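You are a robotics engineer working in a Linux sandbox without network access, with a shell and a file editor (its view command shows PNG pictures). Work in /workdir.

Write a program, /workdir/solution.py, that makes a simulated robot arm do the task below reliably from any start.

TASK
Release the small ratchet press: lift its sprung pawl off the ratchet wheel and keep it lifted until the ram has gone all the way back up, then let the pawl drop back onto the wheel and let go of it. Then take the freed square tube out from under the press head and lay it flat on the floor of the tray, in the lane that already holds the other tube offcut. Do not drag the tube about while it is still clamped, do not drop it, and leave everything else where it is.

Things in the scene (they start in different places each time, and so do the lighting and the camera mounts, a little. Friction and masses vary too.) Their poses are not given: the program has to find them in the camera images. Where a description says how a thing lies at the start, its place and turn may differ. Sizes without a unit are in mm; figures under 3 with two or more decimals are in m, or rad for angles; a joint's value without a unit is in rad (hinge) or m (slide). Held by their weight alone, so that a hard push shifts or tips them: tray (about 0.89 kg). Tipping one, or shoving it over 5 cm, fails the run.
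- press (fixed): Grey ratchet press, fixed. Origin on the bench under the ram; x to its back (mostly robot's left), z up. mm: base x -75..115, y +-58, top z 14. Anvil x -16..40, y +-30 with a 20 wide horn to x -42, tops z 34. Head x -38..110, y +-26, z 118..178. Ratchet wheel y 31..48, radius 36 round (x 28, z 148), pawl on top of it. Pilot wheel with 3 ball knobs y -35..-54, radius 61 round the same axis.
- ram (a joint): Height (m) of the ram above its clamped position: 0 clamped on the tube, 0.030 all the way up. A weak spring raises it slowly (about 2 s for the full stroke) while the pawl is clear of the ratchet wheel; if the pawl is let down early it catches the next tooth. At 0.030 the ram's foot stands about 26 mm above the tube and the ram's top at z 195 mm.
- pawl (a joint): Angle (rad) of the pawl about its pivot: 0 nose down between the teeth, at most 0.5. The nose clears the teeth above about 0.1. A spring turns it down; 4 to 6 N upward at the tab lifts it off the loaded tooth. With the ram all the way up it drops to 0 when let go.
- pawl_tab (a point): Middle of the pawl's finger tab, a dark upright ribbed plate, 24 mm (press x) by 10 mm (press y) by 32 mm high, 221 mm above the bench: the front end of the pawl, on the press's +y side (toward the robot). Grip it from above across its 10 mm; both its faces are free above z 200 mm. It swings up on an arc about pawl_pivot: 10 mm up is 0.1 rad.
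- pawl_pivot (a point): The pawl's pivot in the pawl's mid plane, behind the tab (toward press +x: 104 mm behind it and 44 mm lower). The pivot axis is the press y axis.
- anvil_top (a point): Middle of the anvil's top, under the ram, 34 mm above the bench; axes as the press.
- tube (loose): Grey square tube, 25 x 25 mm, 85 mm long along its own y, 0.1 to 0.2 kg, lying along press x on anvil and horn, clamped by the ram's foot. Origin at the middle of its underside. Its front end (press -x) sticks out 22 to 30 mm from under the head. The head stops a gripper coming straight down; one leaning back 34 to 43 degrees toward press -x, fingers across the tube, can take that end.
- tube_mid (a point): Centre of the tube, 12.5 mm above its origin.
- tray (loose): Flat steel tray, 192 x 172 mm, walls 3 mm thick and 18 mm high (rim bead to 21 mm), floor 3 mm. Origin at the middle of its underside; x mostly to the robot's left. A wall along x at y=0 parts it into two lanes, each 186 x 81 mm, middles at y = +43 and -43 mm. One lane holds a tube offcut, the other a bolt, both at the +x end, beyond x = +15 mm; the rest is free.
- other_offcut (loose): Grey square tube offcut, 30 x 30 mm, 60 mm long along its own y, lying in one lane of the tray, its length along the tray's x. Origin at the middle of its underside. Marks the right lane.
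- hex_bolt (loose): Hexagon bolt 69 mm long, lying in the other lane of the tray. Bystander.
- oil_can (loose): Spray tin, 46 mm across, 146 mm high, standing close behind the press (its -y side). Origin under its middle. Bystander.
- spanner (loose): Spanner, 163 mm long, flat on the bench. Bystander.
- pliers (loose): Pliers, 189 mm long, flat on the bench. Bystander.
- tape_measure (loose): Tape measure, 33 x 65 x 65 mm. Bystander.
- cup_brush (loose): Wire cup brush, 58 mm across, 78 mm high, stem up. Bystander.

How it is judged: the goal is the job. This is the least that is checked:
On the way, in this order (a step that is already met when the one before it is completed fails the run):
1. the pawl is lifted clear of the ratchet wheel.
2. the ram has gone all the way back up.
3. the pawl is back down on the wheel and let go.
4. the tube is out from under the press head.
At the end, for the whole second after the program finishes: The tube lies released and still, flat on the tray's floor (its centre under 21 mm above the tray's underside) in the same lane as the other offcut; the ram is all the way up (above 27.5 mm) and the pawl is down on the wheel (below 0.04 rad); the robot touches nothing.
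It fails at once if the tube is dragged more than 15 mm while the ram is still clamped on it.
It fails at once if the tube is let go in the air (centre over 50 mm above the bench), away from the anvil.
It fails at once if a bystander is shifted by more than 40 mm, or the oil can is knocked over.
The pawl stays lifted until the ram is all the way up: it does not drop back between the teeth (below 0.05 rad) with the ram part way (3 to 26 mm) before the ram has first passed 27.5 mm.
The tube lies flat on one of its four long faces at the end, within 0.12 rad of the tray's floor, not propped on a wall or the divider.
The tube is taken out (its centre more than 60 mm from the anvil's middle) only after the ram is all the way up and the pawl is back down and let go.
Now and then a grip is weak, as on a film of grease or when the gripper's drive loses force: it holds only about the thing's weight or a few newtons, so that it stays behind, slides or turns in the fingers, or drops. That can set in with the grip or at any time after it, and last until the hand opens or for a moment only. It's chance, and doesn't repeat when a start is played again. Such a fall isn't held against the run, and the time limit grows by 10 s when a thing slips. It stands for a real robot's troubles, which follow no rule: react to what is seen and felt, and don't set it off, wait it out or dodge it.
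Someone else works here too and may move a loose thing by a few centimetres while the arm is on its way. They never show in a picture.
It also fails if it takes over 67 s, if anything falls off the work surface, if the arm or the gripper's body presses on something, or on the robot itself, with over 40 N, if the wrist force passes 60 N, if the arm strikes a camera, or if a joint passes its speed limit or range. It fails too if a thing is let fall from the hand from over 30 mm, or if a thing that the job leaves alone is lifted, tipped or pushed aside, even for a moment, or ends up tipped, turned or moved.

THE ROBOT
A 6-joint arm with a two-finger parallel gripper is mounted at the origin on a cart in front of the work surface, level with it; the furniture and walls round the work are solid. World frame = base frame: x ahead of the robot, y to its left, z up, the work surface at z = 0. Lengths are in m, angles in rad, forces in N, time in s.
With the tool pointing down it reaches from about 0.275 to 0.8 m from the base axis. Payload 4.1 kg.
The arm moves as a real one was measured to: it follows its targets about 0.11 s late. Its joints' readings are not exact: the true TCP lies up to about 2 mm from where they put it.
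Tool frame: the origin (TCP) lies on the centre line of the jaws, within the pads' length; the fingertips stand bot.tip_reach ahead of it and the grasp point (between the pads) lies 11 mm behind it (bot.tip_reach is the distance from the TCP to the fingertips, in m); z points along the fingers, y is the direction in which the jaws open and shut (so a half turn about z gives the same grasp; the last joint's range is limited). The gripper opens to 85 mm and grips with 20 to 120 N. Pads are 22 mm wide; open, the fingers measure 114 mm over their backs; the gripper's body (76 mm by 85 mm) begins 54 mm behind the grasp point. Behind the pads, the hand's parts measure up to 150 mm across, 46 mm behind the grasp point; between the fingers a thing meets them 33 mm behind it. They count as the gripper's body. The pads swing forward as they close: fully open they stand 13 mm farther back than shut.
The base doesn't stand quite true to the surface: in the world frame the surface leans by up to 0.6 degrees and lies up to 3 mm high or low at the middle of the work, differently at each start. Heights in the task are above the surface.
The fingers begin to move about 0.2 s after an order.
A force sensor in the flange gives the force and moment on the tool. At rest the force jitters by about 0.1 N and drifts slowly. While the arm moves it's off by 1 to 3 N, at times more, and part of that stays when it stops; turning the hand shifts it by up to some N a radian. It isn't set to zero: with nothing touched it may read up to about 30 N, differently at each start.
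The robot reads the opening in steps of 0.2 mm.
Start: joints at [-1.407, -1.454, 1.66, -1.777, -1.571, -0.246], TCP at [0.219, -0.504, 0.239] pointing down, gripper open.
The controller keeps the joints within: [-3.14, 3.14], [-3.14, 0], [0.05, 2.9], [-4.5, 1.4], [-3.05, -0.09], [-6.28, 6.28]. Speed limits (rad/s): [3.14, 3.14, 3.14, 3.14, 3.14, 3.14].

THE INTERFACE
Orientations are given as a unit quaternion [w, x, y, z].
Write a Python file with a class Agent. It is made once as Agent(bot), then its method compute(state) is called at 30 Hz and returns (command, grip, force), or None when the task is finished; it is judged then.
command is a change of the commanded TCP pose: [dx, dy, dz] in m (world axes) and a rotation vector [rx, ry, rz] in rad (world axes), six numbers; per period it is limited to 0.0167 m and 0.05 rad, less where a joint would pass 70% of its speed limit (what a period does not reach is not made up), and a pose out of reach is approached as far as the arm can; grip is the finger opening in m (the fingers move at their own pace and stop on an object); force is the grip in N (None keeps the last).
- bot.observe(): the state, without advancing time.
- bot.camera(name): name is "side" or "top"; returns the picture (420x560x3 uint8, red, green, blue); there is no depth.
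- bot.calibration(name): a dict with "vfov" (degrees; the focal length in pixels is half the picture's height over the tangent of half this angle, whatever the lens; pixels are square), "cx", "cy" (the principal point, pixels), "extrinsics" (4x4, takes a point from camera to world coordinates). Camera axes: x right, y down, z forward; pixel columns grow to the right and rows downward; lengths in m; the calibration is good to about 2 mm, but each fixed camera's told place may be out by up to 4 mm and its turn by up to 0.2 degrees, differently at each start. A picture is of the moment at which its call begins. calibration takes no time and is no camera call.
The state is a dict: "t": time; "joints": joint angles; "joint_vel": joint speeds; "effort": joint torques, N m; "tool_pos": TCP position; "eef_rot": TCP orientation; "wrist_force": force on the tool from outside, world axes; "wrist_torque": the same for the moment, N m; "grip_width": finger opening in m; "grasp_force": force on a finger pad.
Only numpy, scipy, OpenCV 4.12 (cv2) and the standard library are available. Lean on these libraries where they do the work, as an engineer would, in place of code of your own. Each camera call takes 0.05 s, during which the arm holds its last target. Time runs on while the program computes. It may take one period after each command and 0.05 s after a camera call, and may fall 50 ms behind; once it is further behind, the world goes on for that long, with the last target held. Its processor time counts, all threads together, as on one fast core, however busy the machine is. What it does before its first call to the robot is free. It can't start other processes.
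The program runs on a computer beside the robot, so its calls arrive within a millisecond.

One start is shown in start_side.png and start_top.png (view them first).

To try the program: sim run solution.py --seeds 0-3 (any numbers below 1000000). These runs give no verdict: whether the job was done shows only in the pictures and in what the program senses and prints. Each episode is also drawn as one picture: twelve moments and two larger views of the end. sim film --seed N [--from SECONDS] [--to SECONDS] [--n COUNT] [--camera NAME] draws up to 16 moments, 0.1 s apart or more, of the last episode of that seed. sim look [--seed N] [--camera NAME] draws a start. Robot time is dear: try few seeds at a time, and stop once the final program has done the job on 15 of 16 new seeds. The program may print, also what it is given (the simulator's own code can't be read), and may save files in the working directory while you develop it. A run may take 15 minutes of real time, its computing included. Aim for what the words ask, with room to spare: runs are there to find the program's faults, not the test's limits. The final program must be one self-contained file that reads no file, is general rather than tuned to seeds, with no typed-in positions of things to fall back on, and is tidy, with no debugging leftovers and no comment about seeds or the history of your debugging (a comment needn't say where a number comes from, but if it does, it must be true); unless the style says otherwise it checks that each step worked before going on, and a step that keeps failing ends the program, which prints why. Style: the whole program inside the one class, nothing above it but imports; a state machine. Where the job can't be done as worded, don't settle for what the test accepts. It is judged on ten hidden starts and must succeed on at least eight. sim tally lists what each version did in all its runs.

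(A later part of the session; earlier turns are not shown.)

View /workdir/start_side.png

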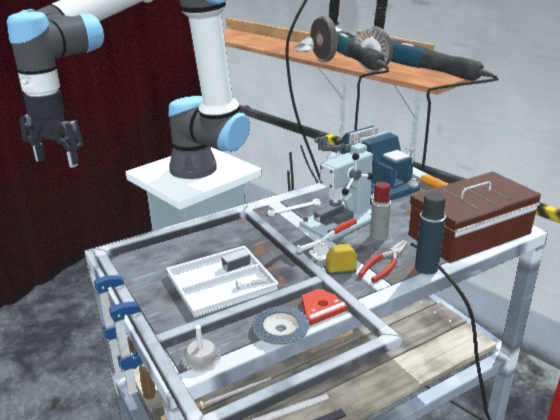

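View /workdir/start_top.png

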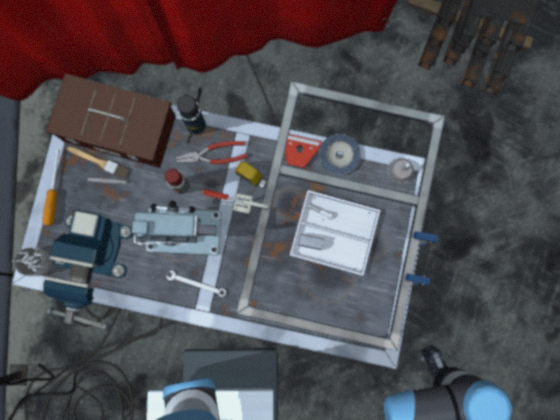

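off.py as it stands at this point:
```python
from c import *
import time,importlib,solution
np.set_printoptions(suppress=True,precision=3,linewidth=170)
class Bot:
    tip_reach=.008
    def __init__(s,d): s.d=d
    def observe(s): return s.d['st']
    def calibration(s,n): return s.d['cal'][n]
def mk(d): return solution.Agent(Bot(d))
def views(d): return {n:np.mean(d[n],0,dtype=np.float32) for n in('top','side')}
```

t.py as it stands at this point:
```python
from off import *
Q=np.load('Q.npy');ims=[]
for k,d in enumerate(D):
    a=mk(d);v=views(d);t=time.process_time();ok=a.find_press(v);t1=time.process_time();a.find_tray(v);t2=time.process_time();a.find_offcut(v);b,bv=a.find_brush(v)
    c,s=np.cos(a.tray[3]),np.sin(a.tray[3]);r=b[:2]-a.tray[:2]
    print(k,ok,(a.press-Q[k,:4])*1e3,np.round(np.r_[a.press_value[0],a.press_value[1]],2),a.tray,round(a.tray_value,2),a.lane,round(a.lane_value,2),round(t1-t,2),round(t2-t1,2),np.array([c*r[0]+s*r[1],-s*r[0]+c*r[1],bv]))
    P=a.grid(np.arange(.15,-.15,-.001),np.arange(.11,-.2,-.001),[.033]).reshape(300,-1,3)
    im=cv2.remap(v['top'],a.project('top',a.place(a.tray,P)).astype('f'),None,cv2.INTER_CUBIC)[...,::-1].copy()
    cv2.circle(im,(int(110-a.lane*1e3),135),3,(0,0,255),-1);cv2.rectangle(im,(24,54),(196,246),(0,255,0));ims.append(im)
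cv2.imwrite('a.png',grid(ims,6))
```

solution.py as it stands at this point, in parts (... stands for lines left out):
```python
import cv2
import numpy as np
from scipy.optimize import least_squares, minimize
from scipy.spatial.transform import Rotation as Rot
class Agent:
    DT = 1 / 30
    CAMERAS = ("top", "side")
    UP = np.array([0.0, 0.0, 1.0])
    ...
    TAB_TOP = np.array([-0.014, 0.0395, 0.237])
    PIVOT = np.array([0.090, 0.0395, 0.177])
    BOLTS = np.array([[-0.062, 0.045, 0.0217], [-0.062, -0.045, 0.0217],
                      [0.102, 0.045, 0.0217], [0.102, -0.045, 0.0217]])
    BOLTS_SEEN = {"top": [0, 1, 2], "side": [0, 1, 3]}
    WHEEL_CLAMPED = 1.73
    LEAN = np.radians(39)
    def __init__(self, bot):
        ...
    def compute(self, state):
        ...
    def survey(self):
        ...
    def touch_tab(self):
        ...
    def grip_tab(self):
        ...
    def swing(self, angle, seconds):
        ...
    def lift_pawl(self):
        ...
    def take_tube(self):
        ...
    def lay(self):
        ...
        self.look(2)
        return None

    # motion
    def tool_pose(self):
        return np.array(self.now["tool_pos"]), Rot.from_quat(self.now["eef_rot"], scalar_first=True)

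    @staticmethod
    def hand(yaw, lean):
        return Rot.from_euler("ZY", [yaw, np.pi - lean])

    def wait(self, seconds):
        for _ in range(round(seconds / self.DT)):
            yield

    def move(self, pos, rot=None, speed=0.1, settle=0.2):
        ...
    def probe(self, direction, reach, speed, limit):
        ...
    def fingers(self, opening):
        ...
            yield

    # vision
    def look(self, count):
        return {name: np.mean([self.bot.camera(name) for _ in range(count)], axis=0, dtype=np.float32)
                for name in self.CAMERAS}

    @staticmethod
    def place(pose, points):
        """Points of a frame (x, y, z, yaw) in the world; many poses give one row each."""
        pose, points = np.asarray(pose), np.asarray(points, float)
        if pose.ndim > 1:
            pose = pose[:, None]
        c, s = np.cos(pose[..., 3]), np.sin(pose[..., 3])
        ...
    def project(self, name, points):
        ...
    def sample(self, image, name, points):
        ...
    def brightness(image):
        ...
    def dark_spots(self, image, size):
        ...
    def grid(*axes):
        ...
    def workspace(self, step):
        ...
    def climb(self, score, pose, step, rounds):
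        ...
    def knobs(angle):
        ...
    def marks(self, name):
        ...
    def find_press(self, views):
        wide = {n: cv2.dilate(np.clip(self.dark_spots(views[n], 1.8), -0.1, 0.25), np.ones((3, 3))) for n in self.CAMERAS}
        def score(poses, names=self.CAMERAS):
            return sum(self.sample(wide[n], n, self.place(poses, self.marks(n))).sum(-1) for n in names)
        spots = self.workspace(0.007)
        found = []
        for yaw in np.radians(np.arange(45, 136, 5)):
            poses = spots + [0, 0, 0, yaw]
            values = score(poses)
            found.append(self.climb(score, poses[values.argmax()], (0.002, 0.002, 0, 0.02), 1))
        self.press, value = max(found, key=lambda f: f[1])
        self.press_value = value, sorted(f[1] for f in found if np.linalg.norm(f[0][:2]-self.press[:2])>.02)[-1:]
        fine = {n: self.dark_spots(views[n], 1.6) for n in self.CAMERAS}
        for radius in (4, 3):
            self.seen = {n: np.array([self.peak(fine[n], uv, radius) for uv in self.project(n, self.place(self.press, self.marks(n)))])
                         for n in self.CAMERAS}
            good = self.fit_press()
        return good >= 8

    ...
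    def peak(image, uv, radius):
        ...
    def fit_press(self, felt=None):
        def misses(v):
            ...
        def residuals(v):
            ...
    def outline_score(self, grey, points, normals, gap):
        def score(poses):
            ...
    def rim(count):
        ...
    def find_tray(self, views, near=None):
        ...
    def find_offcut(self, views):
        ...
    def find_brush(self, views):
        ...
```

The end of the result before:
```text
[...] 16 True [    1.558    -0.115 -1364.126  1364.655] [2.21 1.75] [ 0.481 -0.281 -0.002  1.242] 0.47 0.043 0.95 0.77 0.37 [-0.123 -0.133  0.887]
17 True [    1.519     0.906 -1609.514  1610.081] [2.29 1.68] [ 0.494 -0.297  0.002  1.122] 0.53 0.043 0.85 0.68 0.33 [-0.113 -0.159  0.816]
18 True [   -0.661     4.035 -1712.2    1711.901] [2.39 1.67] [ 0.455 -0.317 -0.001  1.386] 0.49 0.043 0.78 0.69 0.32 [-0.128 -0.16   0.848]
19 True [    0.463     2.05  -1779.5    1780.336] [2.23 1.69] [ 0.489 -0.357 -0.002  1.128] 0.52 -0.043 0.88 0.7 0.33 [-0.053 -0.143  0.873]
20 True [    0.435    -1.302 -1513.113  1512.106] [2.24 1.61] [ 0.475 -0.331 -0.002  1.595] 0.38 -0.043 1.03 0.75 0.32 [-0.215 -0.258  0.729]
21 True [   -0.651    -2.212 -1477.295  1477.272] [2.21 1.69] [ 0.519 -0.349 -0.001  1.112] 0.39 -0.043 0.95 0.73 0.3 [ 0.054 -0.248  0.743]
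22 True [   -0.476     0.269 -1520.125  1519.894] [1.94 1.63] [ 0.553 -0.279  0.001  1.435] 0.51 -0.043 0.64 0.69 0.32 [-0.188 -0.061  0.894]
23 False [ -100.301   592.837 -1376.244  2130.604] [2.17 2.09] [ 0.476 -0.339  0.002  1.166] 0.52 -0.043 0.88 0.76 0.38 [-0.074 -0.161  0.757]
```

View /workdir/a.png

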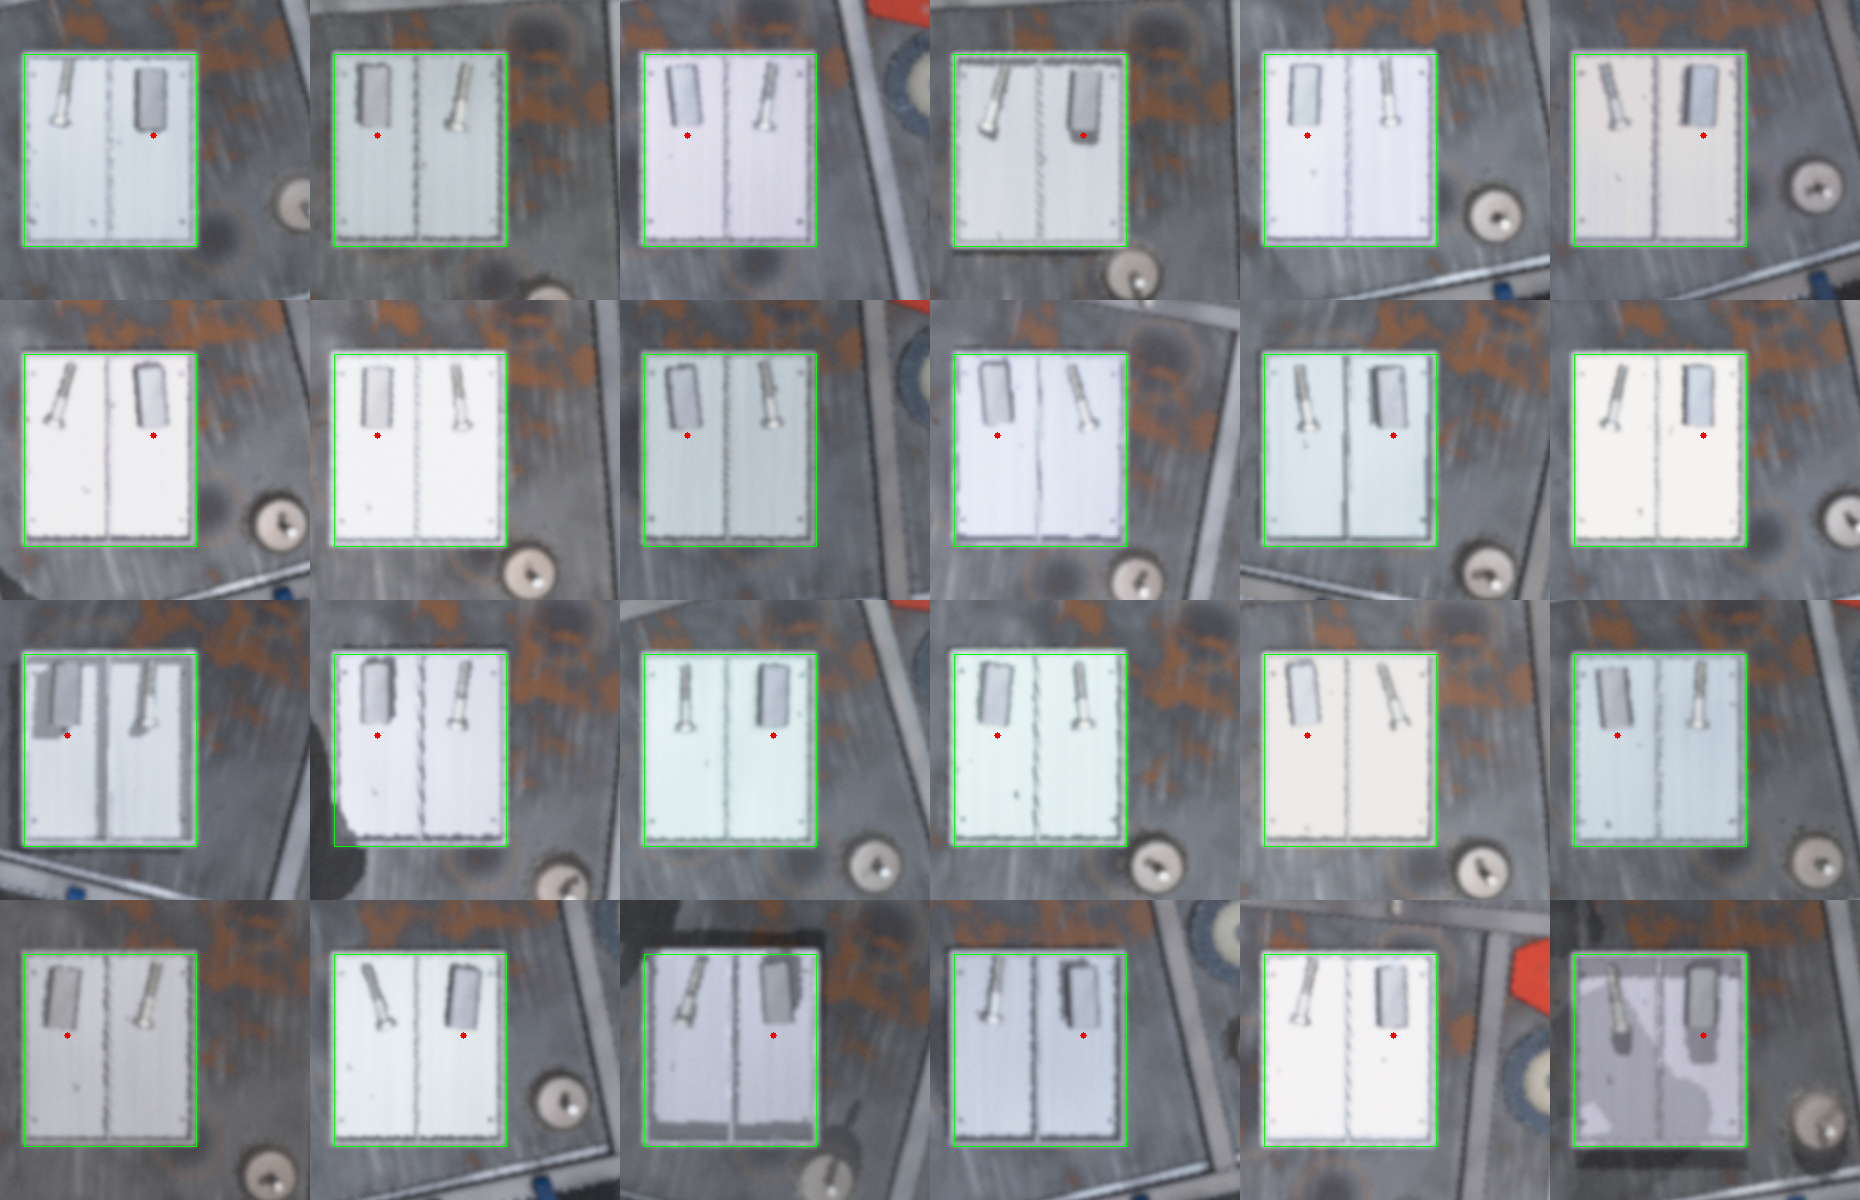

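```bash
cd /workdir; python3 - <<'E'
s=open('solution.py').read()
s=s.replace('''cv2.dilate(np.clip(self.dark_spots(views[n], 1.8), -0.1, 0.25), np.ones((3, 3)))''','''cv2.dilate(np.clip(self.roundness(views[n]), 0, 0.25), np.ones((3, 3)))''')
s=s.replace('''    @staticmethod
    def grid(''','''    def roundness(self, image):
        """High on small dark dots, low on lines and edges: the Hessian's smaller eigenvalue."""
        grey = cv2.GaussianBlur(self.brightness(image), (0, 0), 1.9)
        xx, yy, xy = (cv2.Sobel(grey, -1, *order) for order in ((2, 0), (0, 2), (1, 1)))
        return (xx + yy) / 2 - np.hypot((xx - yy) / 2, xy)

    @staticmethod
    def grid(''')
open('solution.py','w').write(s)
E
sed -i 's/(a.press-Q\[k,:4\])/(a.press-Q[k,[0,1,3,2]])/' t.py; python3 t.py | cut -c1-70
cat > mkdev.py <<'E'
import sys
extra=open(sys.argv[1]).read() if len(sys.argv)>1 else ''
open('dev.py','w').write(open('solution.py').read()+'''
import pickle,os,time
Base=Agent
class Agent(Base):
    def __init__(s,bot):
        s.L=[];s.I=[];s.file='/workdir/log/%03d.pkl'%len(os.listdir('/workdir/log'));open(s.file,'wb').close();print(s.file)
        s.cal={n:bot.calibration(n) for n in('top','side')};s.last=None
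        super().__init__(bot)
    def look(s,*a,**k):
        v=super().look(*a,**k)
        s.I.append(dict(st=s.now,state=s.state,v={n:(v[n]+.5).astype(np.uint8) for n in v},vars={k:x for k,x in vars(s).items() if isinstance(x,(np.ndarray,float,Rot)) or k=='shift'}))
        return v
    def compute(s,st):
        try: r=super().compute(st)
        except Exception:
            s.save();raise
        s.L.append((s.state,st,s.pos,s.opening))
        if s.state!=s.last: print('  >',round(st['t'],1),s.state);s.last=s.state
        if r is None or (st['t']>62 and len(s.L)%60==0): s.save()
        return r
    def save(s): pickle.dump(dict(L=s.L,I=s.I,cal=s.cal),open(s.file,'wb'))
'''+extra)
E
mkdir -p log; sed -i '/print(round(state\["t"\], 2), self.state)/d' solution.py; python3 mkdev.py; sim run dev.py --seeds 0-0
```

```text
0 True [0.448 0.644 0.881 0.476] [2.11 0.88] [ 0.468 -0.291  0.001  1.
1 True [ 0.387 -0.787 -0.304  1.347] [1.65 0.85] [ 0.482 -0.265 -0.002
2 True [2.8   2.526 0.64  0.104] [1.45 0.75] [ 0.538 -0.312 -0.003  1.
3 True [0.305 0.503 0.035 0.355] [2.17 0.96] [ 0.484 -0.274 -0.     1.
4 True [-2.753  1.574 -0.151  0.494] [2.26 0.79] [ 0.457 -0.342  0.001
5 True [-0.908  1.983 -0.955  0.25 ] [1.84 0.85] [ 0.472 -0.343  0.001
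6 True [ 0.68  -0.184  0.974  1.376] [2.08 0.86] [ 0.455 -0.321 -0.001
7 True [-0.124  1.269 -0.365  0.286] [1.7  0.71] [ 0.484 -0.308 -0.001
8 True [ 3.785  1.1    0.757 -0.087] [1.96 0.85] [ 0.52  -0.336 -0.   
9 True [-0.522  0.371  0.443  0.979] [1.54 0.64] [ 0.503 -0.285  0.001
10 True [-0.635 -1.082 -0.026  0.03 ] [1.94 0.83] [ 0.465 -0.351  0.00
11 True [ 2.72  -0.852  0.469  0.48 ] [2.24 0.92] [ 0.46  -0.296 -0.00
12 True [-0.253 -0.346  0.716  1.458] [1.83 0.75] [ 0.461 -0.362 -0.00
13 True [-0.762  2.139 -0.682 -0.482] [1.54 0.69] [ 0.467 -0.31  -0.00
14 True [ 0.047 -1.152  1.098  0.785] [1.77 0.86] [ 0.507 -0.287  0.00
15 True [ 0.134 -0.447  0.165  0.999] [2.05 0.85] [ 0.445 -0.306 -0.00
16 True [ 1.558 -0.115  0.001  0.528] [1.73 0.77] [ 0.481 -0.281 -0.00
17 True [1.519 0.906 0.266 0.301] [1.91 0.81] [ 0.494 -0.297  0.002  1
18 True [-0.661  4.035 -0.443  0.144] [1.99 0.83] [ 0.455 -0.317 -0.00
19 True [0.463 2.05  0.424 0.413] [2.03 0.81] [ 0.489 -0.357 -0.002  1
20 True [ 0.435 -1.302 -0.526 -0.475] [1.68 0.88] [ 0.475 -0.331 -0.00
21 True [-0.651 -2.212 -0.114  0.091] [1.54 0.71] [ 0.519 -0.349 -0.00
22 True [-0.476  0.269 -0.304  0.074] [1.78 0.81] [ 0.553 -0.279  0.00
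23 True [0.259 0.744 0.468 0.097] [1.81 0.78] [ 0.474 -0.34   0.002  1
seed 0: ran (30.37 s, 0.28 s of it while the program computed)
  peaks (forces smoothed over 0.04 s; joint_speed as a share of its limit): {'wrist_N': 14.12, 'joint_speed': 0.5}
  printed:
    /workdir/log/000.pkl
      > 0.0 survey
      > 0.6 touch_tab
    touch True [ 1.16524093e-05 -2.20792267e-05  3.03032294e-03] [-1.16524093e-05  2.20792267e-05  2.69677064e-04]
      > 5.0 grip_tab
    tab 0.009078 -0.0011063617769629577 [-0.27540621 -0.57817823  1.52038319]
    press [0.56740888 0.06023888 0.00122988 1.21208814] [0.56813583 0.05911511 0.00411493 1.21243338] {'top': array([-0.11439528, -0.50488619]), 'side': array([-0.0635003 , -0.59460066])}
      > 8.9 lift_pawl
      > 14.7 take_tube
    tube 0.023318
      > 20.4 lay
    tray [ 0.468      -0.2906      0.00122988  1.05229097] [ 0.4694     -0.2906      0.00411493  1.06229097]
    down True [-6.21543358e-05  4.95155622e-05 -1.31945741e-03]
      > 28.9 None
seed 0 drawn, picture: /workdir/pics/film_25_0.png
1 run
```

View /workdir/pics/film_25_0.png

```bash
cd /workdir; cat > lg.py <<'E'
from off import *
from scipy.spatial.transform import Rotation as Rot
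def load(k): return pickle.load(open('log/%03d.pkl'%k,'rb'))
def zoom(G,I,n,P,w=130,s=3):
    return crop({'cal':G['cal'],n:[I['v'][n]]},n,P,w,w,s)
E
python3 - <<'E'
from lg import *
G=load(0)
for i,(s,st,p,o) in enumerate(G['L']):
    t=st['t']
    if (4<t<5.2 or 6.5<t<10 and i%3==0 or i%12==0): print(s,round(t,2),(st['tool_pos']-p)*1e3,st['wrist_force']-G['L'][0][1]['wrist_force'],st['wrist_torque']-G['L'][0][1]['wrist_torque'],round(o*1e3,1),round(st['grip_width']*1e3,1),round(st['grasp_force'],1))
I=G['I']
cv2.imwrite('a.png',grid([zoom(G,i,'side',[.56,.06,.15],110,3)[0] for i in I[:10]]+[zoom(G,i,'top',[.56,.06,.15],110,3)[0] for i in I[:10:2]],5))
cv2.imwrite('b.png',grid([zoom(G,i,n,i['st']['tool_pos'] if i is not I[-1] else [.47,-.3,0],150,3)[0] for n in('side','top') for i in I[9:]],4))
E
```

View /workdir/a.png

View /workdir/b.png

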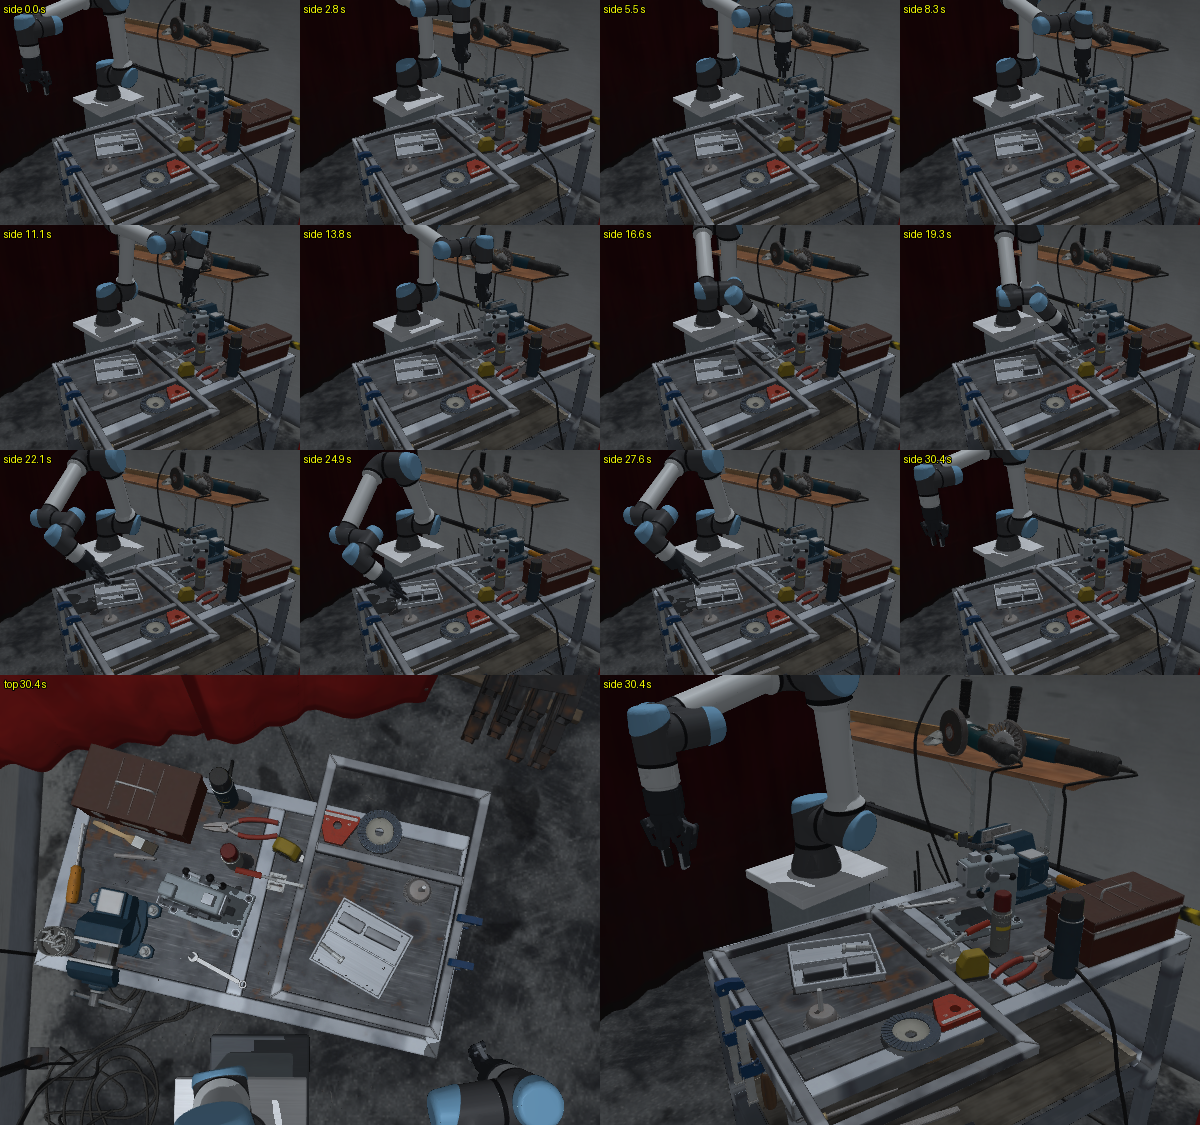

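```text
survey 0.0 [0. 0. 0.] [0. 0. 0.] [0. 0. 0.] 0.0 85.4 0.0
touch_tab 0.97 [ -7.089 -10.737 -21.453] [-1.616 -0.323 -0.838] [0.001 0.012 0.002] 0.0 59.1 0.0
touch_tab 1.38 [ -7.776 -14.565  -0.061] [-0.744  0.298 -1.387] [-0.093  0.067  0.002] 0.0 0.2 0.0
touch_tab 1.77 [-21.334 -40.526   0.228] [-0.609  0.936 -0.853] [-0.053  0.022  0.01 ] 0.0 0.0 0.0
touch_tab 2.17 [-27.519 -53.08    0.387] [-0.863 -0.557 -0.119] [ 0.015 -0.019  0.009] 0.0 0.0 0.0
touch_tab 2.58 [-24.761 -47.851   0.409] [ 1.2   -1.442  0.625] [ 0.061 -0.092  0.005] 0.0 0.0 0.0
touch_tab 2.98 [-13.712 -26.208   0.234] [ 3.788 -1.378 -0.101] [ 0.139 -0.171  0.027] 0.0 0.0 0.0
touch_tab 3.38 [-0.333 -0.652  7.905] [ 2.714 -2.428  0.171] [ 0.085 -0.16   0.016] 0.0 0.0 0.0
touch_tab 3.77 [-0.14   0.018  1.807] [ 3.244 -2.564 -0.562] [ 0.035 -0.146  0.011] 0.0 0.0 0.0
touch_tab 4.01 [-0.001 -0.008  0.013] [ 3.056 -1.889  0.05 ] [ 0.04  -0.143  0.018] 0.0 0.0 0.0
touch_tab 4.04 [ 0.014 -0.007  0.001] [ 3.061 -1.938  0.166] [ 0.042 -0.144  0.02 ] 0.0 0.0 0.0
touch_tab 4.08 [ 0.003 -0.011  0.003] [ 2.881 -2.006  0.169] [ 0.054 -0.134  0.015] 0.0 0.0 0.0
touch_tab 4.11 [0.011 0.006 0.344] [ 2.929 -1.895  0.149] [ 0.052 -0.151  0.023] 0.0 0.0 0.0
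touch_tab 4.14 [ 0.012 -0.009  0.667] [ 2.727 -2.186  0.018] [ 0.052 -0.134  0.016] 0.0 0.0 0.0
touch_tab 4.17 [ 0.012 -0.003  0.953] [ 2.881 -2.027  0.294] [ 0.055 -0.143  0.015] 0.0 0.0 0.0
touch_tab 4.21 [ 0.023 -0.002  1.144] [ 3.149 -2.032  0.196] [ 0.058 -0.146  0.025] 0.0 0.0 0.0
touch_tab 4.24 [ 0.019 -0.007  1.247] [ 3.18  -2.244  0.557] [ 0.043 -0.155  0.023] 0.0 0.0 0.0
touch_tab 4.28 [ 0.019 -0.013  1.313] [ 3.465 -2.115  0.306] [ 0.039 -0.161  0.01 ] 0.0 0.0 0.0
touch_tab 4.31 [0.006 0.001 1.342] [ 3.406 -2.065 -0.615] [ 0.052 -0.149  0.019] 0.0 0.0 0.0
touch_tab 4.34 [ 0.008 -0.006  1.343] [ 2.826 -2.167 -0.619] [ 0.043 -0.133  0.017] 0.0 0.0 0.0
touch_tab 4.38 [ 0.007 -0.002  1.35 ] [ 2.77  -1.838 -0.393] [ 0.049 -0.135  0.013] 0.0 0.0 0.0
touch_tab 4.41 [ 0.004 -0.011  1.354] [ 2.732 -1.693 -0.452] [ 0.046 -0.133  0.012] 0.0 0.0 0.0
touch_tab 4.44 [ 0.003 -0.008  1.34 ] [ 3.205 -2.138 -0.446] [ 0.051 -0.145  0.013] 0.0 0.0 0.0
touch_tab 4.47 [ 0.006 -0.006  1.36 ] [ 3.375 -1.633 -0.487] [ 0.045 -0.15   0.024] 0.0 0.0 0.0
touch_tab 4.51 [ 0.001 -0.008  1.349] [ 3.279 -2.263 -0.186] [ 0.041 -0.146  0.019] 0.0 0.0 0.0
touch_tab 4.54 [ 0.005 -0.002  1.362] [ 3.226 -1.86   0.005] [ 0.037 -0.144  0.017] 0.0 0.0 0.0
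touch_tab 4.58 [0.005 0.001 1.352] [ 3.145 -1.979 -0.272] [ 0.034 -0.148  0.021] 0.0 0.0 0.0
touch_tab 4.61 [ 0.01  -0.009  1.353] [ 2.905 -1.877  0.075] [ 0.044 -0.132  0.017] 0.0 0.0 0.0
touch_tab 4.64 [0.001 0.002 1.351] [ 3.187 -2.202 -0.031] [ 0.041 -0.141  0.01 ] 0.0 0.0 0.0
touch_tab 4.67 [-0.001  0.005  1.366] [ 2.797 -2.11  -0.279] [ 0.051 -0.139  0.019] 0.0 0.0 0.0
touch_tab 4.71 [-0.001  0.005  1.353] [ 2.874 -2.176  0.335] [ 0.05  -0.137  0.007] 0.0 0.0 0.0
touch_tab 4.74 [0.006 0.001 1.339] [ 2.949 -2.208  0.119] [ 0.036 -0.143  0.02 ] 0.0 0.0 0.0
touch_tab 4.78 [ 0.014 -0.004  1.357] [ 2.806 -2.453  0.002] [ 0.041 -0.142  0.032] 0.0 0.0 0.0
touch_tab 4.81 [ 0.008 -0.006  1.366] [ 2.756 -2.342 -0.185] [ 0.054 -0.133  0.022] 0.0 0.0 0.0
touch_tab 4.84 [ 0.013 -0.006  1.362] [ 3.014 -1.953  0.047] [ 0.04  -0.149  0.017] 0.0 0.0 0.0
touch_tab 4.88 [ 0.01  -0.009  1.341] [ 2.981 -2.358 -0.265] [ 0.049 -0.142  0.01 ] 0.0 0.0 0.0
touch_tab 4.91 [ 0.005 -0.012  1.35 ] [ 3.413 -2.096 -0.277] [ 0.048 -0.138  0.025] 0.0 0.0 0.0
touch_tab 4.94 [-0.005 -0.004  1.351] [ 3.258 -1.716 -0.015] [ 0.061 -0.139  0.016] 0.0 0.0 0.0
touch_tab 4.97 [ 0.003 -0.021  1.35 ] [ 2.888 -2.17  -0.61 ] [ 0.053 -0.134  0.011] 0.0 0.0 0.0
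grip_tab 5.01 [ 0.012 -0.022 -0.626] [ 1.506 -2.786  3.569] [-0.121  0.302  0.014] 0.0 0.0 2.1
grip_tab 5.04 [ 0.023 -0.062 -1.714] [-0.287 -3.341  6.309] [-0.183  0.694  0.025] 0.0 0.0 3.4
grip_tab 5.08 [-0.029 -0.074 -2.795] [ 1.492 -2.619  2.487] [-0.016  0.269  0.017] 0.0 0.0 1.5
grip_tab 5.11 [-0.049 -0.014 -3.4  ] [ 2.42  -2.127 -0.756] [ 0.052 -0.128  0.021] 0.0 0.0 0.0
grip_tab 5.14 [-0.05  -0.016 -3.148] [ 2.2   -2.517 -1.649] [ 0.043 -0.138  0.024] 0.0 0.0 0.0
grip_tab 5.17 [-0.036 -0.009 -2.304] [ 2.412 -3.12  -0.311] [ 0.037 -0.122  0.016] 34.0 0.0 0.0
grip_tab 5.38 [ 0.04  -0.02  -0.032] [ 3.13  -1.727 -0.348] [ 0.052 -0.149  0.016] 34.0 0.0 0.0
grip_tab 5.78 [ 0.007 -0.003  0.344] [ 3.22  -2.053 -0.104] [ 0.039 -0.146  0.014] 34.0 34.0 0.0
grip_tab 6.17 [ 0.032 -0.019  9.397] [ 2.696 -2.225  1.087] [ 0.044 -0.159  0.027] 34.0 34.0 0.0
grip_tab 6.58 [ 0.002 -0.014  0.001] [ 3.159 -1.923  0.124] [ 0.053 -0.154  0.016] 33.4 34.0 0.0
grip_tab 6.67 [-0.008  0.002 -0.007] [ 3.165 -1.851  0.371] [ 0.047 -0.155  0.024] 31.6 34.0 0.0
grip_tab 6.78 [ 0.017 -0.002  0.006] [ 3.246 -2.016  0.286] [ 0.055 -0.146  0.027] 29.8 34.0 0.0
grip_tab 6.88 [ 0.001 -0.009  0.002] [ 3.123 -2.008  0.177] [ 0.046 -0.151  0.024] 28.0 32.2 0.0
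grip_tab 6.97 [ 0.008 -0.012  0.006] [ 3.198 -1.76   0.223] [ 0.05  -0.148  0.023] 26.2 30.4 0.0
grip_tab 7.08 [ 0.006 -0.008  0.012] [ 3.232 -1.831  0.184] [ 0.055 -0.151  0.02 ] 24.4 28.7 0.0
grip_tab 7.17 [ 0.02  -0.009  0.01 ] [ 3.072 -1.658  0.032] [ 0.057 -0.149  0.018] 22.6 26.9 0.0
grip_tab 7.28 [ 0.003 -0.003 -0.004] [ 3.288 -1.764  0.023] [ 0.05  -0.148  0.019] 20.8 25.1 0.0
grip_tab 7.38 [-0.018  0.002 -0.015] [ 3.578 -1.812  0.145] [ 0.05  -0.15   0.021] 19.0 23.3 0.0
grip_tab 7.47 [-0.003  0.003  0.013] [ 3.34  -1.853  0.001] [ 0.046 -0.153  0.016] 17.2 21.5 0.0
grip_tab 7.58 [0.003 0.005 0.008] [ 3.289 -1.8    0.205] [ 0.048 -0.156  0.016] 15.4 19.6 0.0
grip_tab 7.67 [-0.01   0.001  0.017] [ 3.29  -1.846  0.213] [ 0.051 -0.152  0.021] 13.6 17.8 0.0
grip_tab 7.78 [-0.002 -0.007  0.012] [ 3.346 -1.769  0.147] [ 0.054 -0.16   0.023] 11.8 16.0 0.0
grip_tab 7.88 [-0.023  0.005 -0.008] [ 3.413 -1.66  -0.077] [ 0.051 -0.16   0.031] 10.0 14.2 0.0
grip_tab 7.97 [-0.021  0.011  0.007] [ 3.261 -1.908  0.036] [ 0.035 -0.162  0.017] 8.2 12.5 0.0
grip_tab 8.07 [-0.125  0.082  0.121] [10.948 -2.054 -2.834] [-0.148 -1.963  0.006] 6.4 10.7 3.5
grip_tab 8.18 [-0.479  0.176  0.139] [ 7.799 -2.283 -0.135] [-0.123 -1.211 -0.012] 4.6 9.6 21.4
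grip_tab 8.28 [-0.164  0.011  0.076] [ 0.268 -1.909  3.081] [0.075 0.67  0.045] 2.8 9.6 21.9
grip_tab 8.38 [ 0.24  -0.146  0.086] [ 0.058 -2.156  2.623] [0.066 0.676 0.036] 1.0 9.6 21.9
grip_tab 8.47 [ 0.184 -0.064  0.103] [ 3.934 -2.422  1.074] [-0.018 -0.322  0.03 ] 0.0 9.6 21.5
grip_tab 8.57 [0.037 0.01  0.1  ] [ 4.878 -2.279  0.581] [ 0.021 -0.536  0.016] 0.0 9.6 21.5
grip_tab 8.68 [ 0.055 -0.046  0.112] [ 3.001 -2.32   1.686] [ 0.04  -0.099  0.027] 0.0 9.1 57.5
grip_tab 8.78 [ 0.064 -0.032  0.138] [ 3.228 -2.349  1.729] [ 0.02  -0.066  0.044] 0.0 9.1 57.5
lift_pawl 8.88 [-0.083 -0.406 -0.816] [ 2.884 -2.501  1.645] [ 0.024 -0.071  0.031] 0.0 9.1 57.5
lift_pawl 8.97 [-0.528 -1.416 -3.211] [ 3.96  -4.147 -1.058] [ 0.005 -0.454  0.022] 0.0 9.1 57.0
lift_pawl 9.07 [-0.642 -1.779 -3.743] [ 2.489 -4.477 -0.523] [-0.106 -0.168  0.033] 0.0 9.1 57.1
lift_pawl 9.18 [-0.683 -1.934 -3.746] [ 2.208 -4.723 -0.292] [-0.29  -0.033  0.05 ] 0.0 9.1 57.1
lift_pawl 9.28 [-0.713 -2.063 -3.73 ] [ 2.105 -4.925  0.446] [-0.327 -0.01   0.063] 0.0 9.1 57.2
lift_pawl 9.38 [-0.731 -2.257 -3.563] [ 2.155 -5.894  0.422] [-0.519  0.016  0.108] 0.0 9.1 57.3
lift_pawl 9.47 [-0.743 -2.383 -3.471] [ 2.151 -7.045  0.946] [-0.593  0.039  0.115] 0.0 9.1 57.3
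lift_pawl 9.57 [-0.781 -2.513 -3.365] [ 1.507 -6.695  0.887] [-0.623  0.111  0.109] 0.0 9.1 57.4
lift_pawl 9.68 [-0.609 -2.086 -2.411] [ 1.502 -8.196  2.171] [-0.697  0.147  0.118] 0.0 9.1 57.4
lift_pawl 9.78 [-0.111 -0.806 -0.263] [-0.37  -8.322  2.735] [-1.051  0.546  0.048] 0.0 9.1 57.5
lift_pawl 9.88 [-0.02  -0.511  0.192] [ 0.121 -7.996  2.658] [-0.927  0.406  0.069] 0.0 9.1 57.5
lift_pawl 9.97 [ 0.029 -0.492  0.27 ] [ 0.456 -7.879  2.542] [-0.794  0.273  0.108] 0.0 9.1 57.4
lift_pawl 10.28 [ 0.024 -0.491  0.283] [ 0.948 -7.827  2.42 ] [-0.745  0.186  0.116] 0.0 9.1 57.4
lift_pawl 10.78 [ 0.016 -0.494  0.284] [ 0.988 -7.604  2.337] [-0.733  0.178  0.109] 0.0 9.1 57.4
lift_pawl 11.38 [ 0.019 -0.478  0.277] [ 0.823 -7.925  2.183] [-0.734  0.186  0.118] 0.0 9.1 57.4
lift_pawl 11.88 [ 0.023 -0.504  0.283] [ 0.824 -7.776  2.319] [-0.725  0.177  0.118] 0.0 9.1 57.4
lift_pawl 12.38 [ 0.011 -0.488  0.263] [ 0.852 -7.524  2.066] [-0.738  0.185  0.128] 0.0 9.1 57.4
lift_pawl 12.97 [0.665 1.243 2.987] [ 0.858 -8.569  3.205] [-0.998  0.447  0.058] 0.0 9.1 57.4
lift_pawl 13.38 [0.652 1.35  3.612] [ 2.032 -5.026  0.362] [-0.516  0.048  0.093] 0.0 9.1 57.3
lift_pawl 13.78 [ 0.069 -0.015  0.572] [ 4.144 -3.624 -0.313] [-0.085 -0.405  0.089] 45.0 9.1 57.1
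lift_pawl 14.18 [0.004 0.005 0.008] [ 2.732 -1.375  0.156] [ 0.09  -0.147  0.025] 45.0 45.0 0.0
lift_pawl 14.57 [ -0.083  -0.005 -20.333] [ 3.293 -2.409 -0.553] [ 0.07  -0.164  0.019] 45.0 45.0 0.0
take_tube 14.97 [ 1.629 24.439  3.523] [2.597 0.609 0.025] [ 0.201 -0.148  0.019] 45.0 45.0 0.0
take_tube 15.38 [ 0.604 11.148  1.342] [ 3.658 -4.824  1.664] [-0.882  0.153 -0.061] 45.0 45.0 0.0
take_tube 15.78 [-4.36  -6.287 35.94 ] [ 3.684 -1.354  2.919] [-0.844  0.205 -0.059] 45.0 45.0 0.0
take_tube 16.18 [-2.141 -2.81  15.475] [ 2.867 -2.773  1.897] [-1.335  0.346 -0.11 ] 45.0 45.0 0.0
take_tube 16.77 [-0.791 -2.248  2.981] [ 2.735 -2.668  2.928] [-1.298  0.376 -0.085] 45.0 45.0 0.0
take_tube 17.18 [-2.776 -7.694 10.095] [ 2.667 -2.5    3.357] [-1.293  0.38  -0.103] 45.0 45.0 0.0
take_tube 17.57 [-0.784 -1.928  2.575] [ 2.507 -1.818  1.471] [-1.3   0.37 -0.1 ] 45.0 45.0 0.0
take_tube 17.98 [ 0.001 -0.016 -0.011] [ 2.347 -2.093  2.887] [-1.276  0.382 -0.085] 0.0 45.0 0.0
take_tube 18.38 [ 0.187 -0.032  0.235] [ 2.984 -2.423  5.35 ] [-0.906  0.196 -0.134] 0.0 23.3 79.9
take_tube 18.98 [ 0.389  1.106 -1.953] [ 2.491 -2.933  0.634] [-1.6    0.478 -0.101] 0.0 23.3 79.6
take_tube 19.38 [ 5.108 13.869 -1.362] [ 2.441 -2.726 -0.603] [-1.639  0.494 -0.093] 0.0 23.3 79.6
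take_tube 19.77 [  2.778   8.067 -10.041] [ 3.184 -1.864  0.053] [-1.637  0.492 -0.092] 0.0 23.3 79.5
take_tube 20.18 [ 0.533  0.952 -1.42 ] [ 3.038 -3.478  1.922] [-1.636  0.483 -0.093] 0.0 23.3 79.6
lay 20.77 [1.307 8.982 0.01 ] [ 2.573 -2.043  0.908] [-1.544  0.477 -0.077] 0.0 23.3 79.6
lay 21.18 [ 5.237 32.548  0.369] [ 3.347 -2.854  1.053] [-1.54   0.546 -0.067] 0.0 23.3 79.5
lay 21.57 [ 6.384 38.602  0.515] [ 2.296 -0.685  0.72 ] [-1.575  0.605 -0.084] 0.0 23.3 79.5
lay 21.98 [ 3.853 23.706  0.228] [ 2.303 -3.835  1.765] [-1.602  0.708 -0.092] 0.0 23.3 79.5
lay 22.38 [-0.022  0.562 -0.207] [ 3.438 -2.533  1.023] [-1.542  0.73  -0.058] 0.0 23.3 79.5
lay 22.98 [-0.754 -0.114 15.437] [ 2.03  -3.405  1.458] [-1.448  0.66  -0.075] 0.0 23.3 79.5
lay 23.38 [-0.179  0.158  0.217] [ 3.33  -2.964  0.604] [-1.552  0.736 -0.08 ] 0.0 23.3 79.5
lay 23.98 [-0.031 -0.013  9.53 ] [ 3.617 -4.112  0.697] [-1.512  0.74  -0.07 ] 0.0 23.3 79.5
lay 24.38 [-0.086  0.068 -0.148] [ 3.557 -3.534  1.133] [-1.529  0.697 -0.075] 0.0 23.3 79.5
lay 24.77 [-0.073  0.041  1.49 ] [ 2.534 -2.932  1.16 ] [-1.5    0.731 -0.058] 0.0 23.3 79.5
lay 25.18 [-0.078  0.028  1.487] [ 3.104 -3.474  0.76 ] [-1.516  0.724 -0.062] 0.0 23.3 79.5
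lay 25.77 [ 0.168 -0.132 -0.397] [ 3.109 -3.088  2.269] [-1.442  0.661 -0.078] 37.0 23.3 79.7
lay 26.18 [ 0.011 -0.011 -1.624] [ 3.257 -3.281  3.351] [-1.198  0.528 -0.082] 37.0 37.0 0.0
lay 26.57 [  0.015  -0.031 -18.151] [ 3.413 -3.84   2.653] [-1.197  0.538 -0.068] 37.0 37.0 0.0
lay 26.98 [ 0.349  0.126 -0.24 ] [ 2.852 -3.285  2.479] [-1.204  0.55  -0.066] 37.0 37.0 0.0
lay 27.57 [ 24.586  13.56  -15.176] [ 3.069 -1.202  2.487] [-1.127  0.414 -0.08 ] 37.0 37.0 0.0
lay 27.98 [ 36.743  19.779 -22.335] [ 3.071 -1.787  0.746] [-0.76   0.157 -0.051] 37.0 37.0 0.0
lay 28.38 [ 24.451  13.059 -14.69 ] [1.546 0.766 1.178] [-0.242  0.072  0.007] 37.0 37.0 0.0
lay 28.77 [ 0.666  0.364 -0.296] [-0.844  0.75   0.123] [0.01  0.041 0.007] 37.0 37.0 0.0
```

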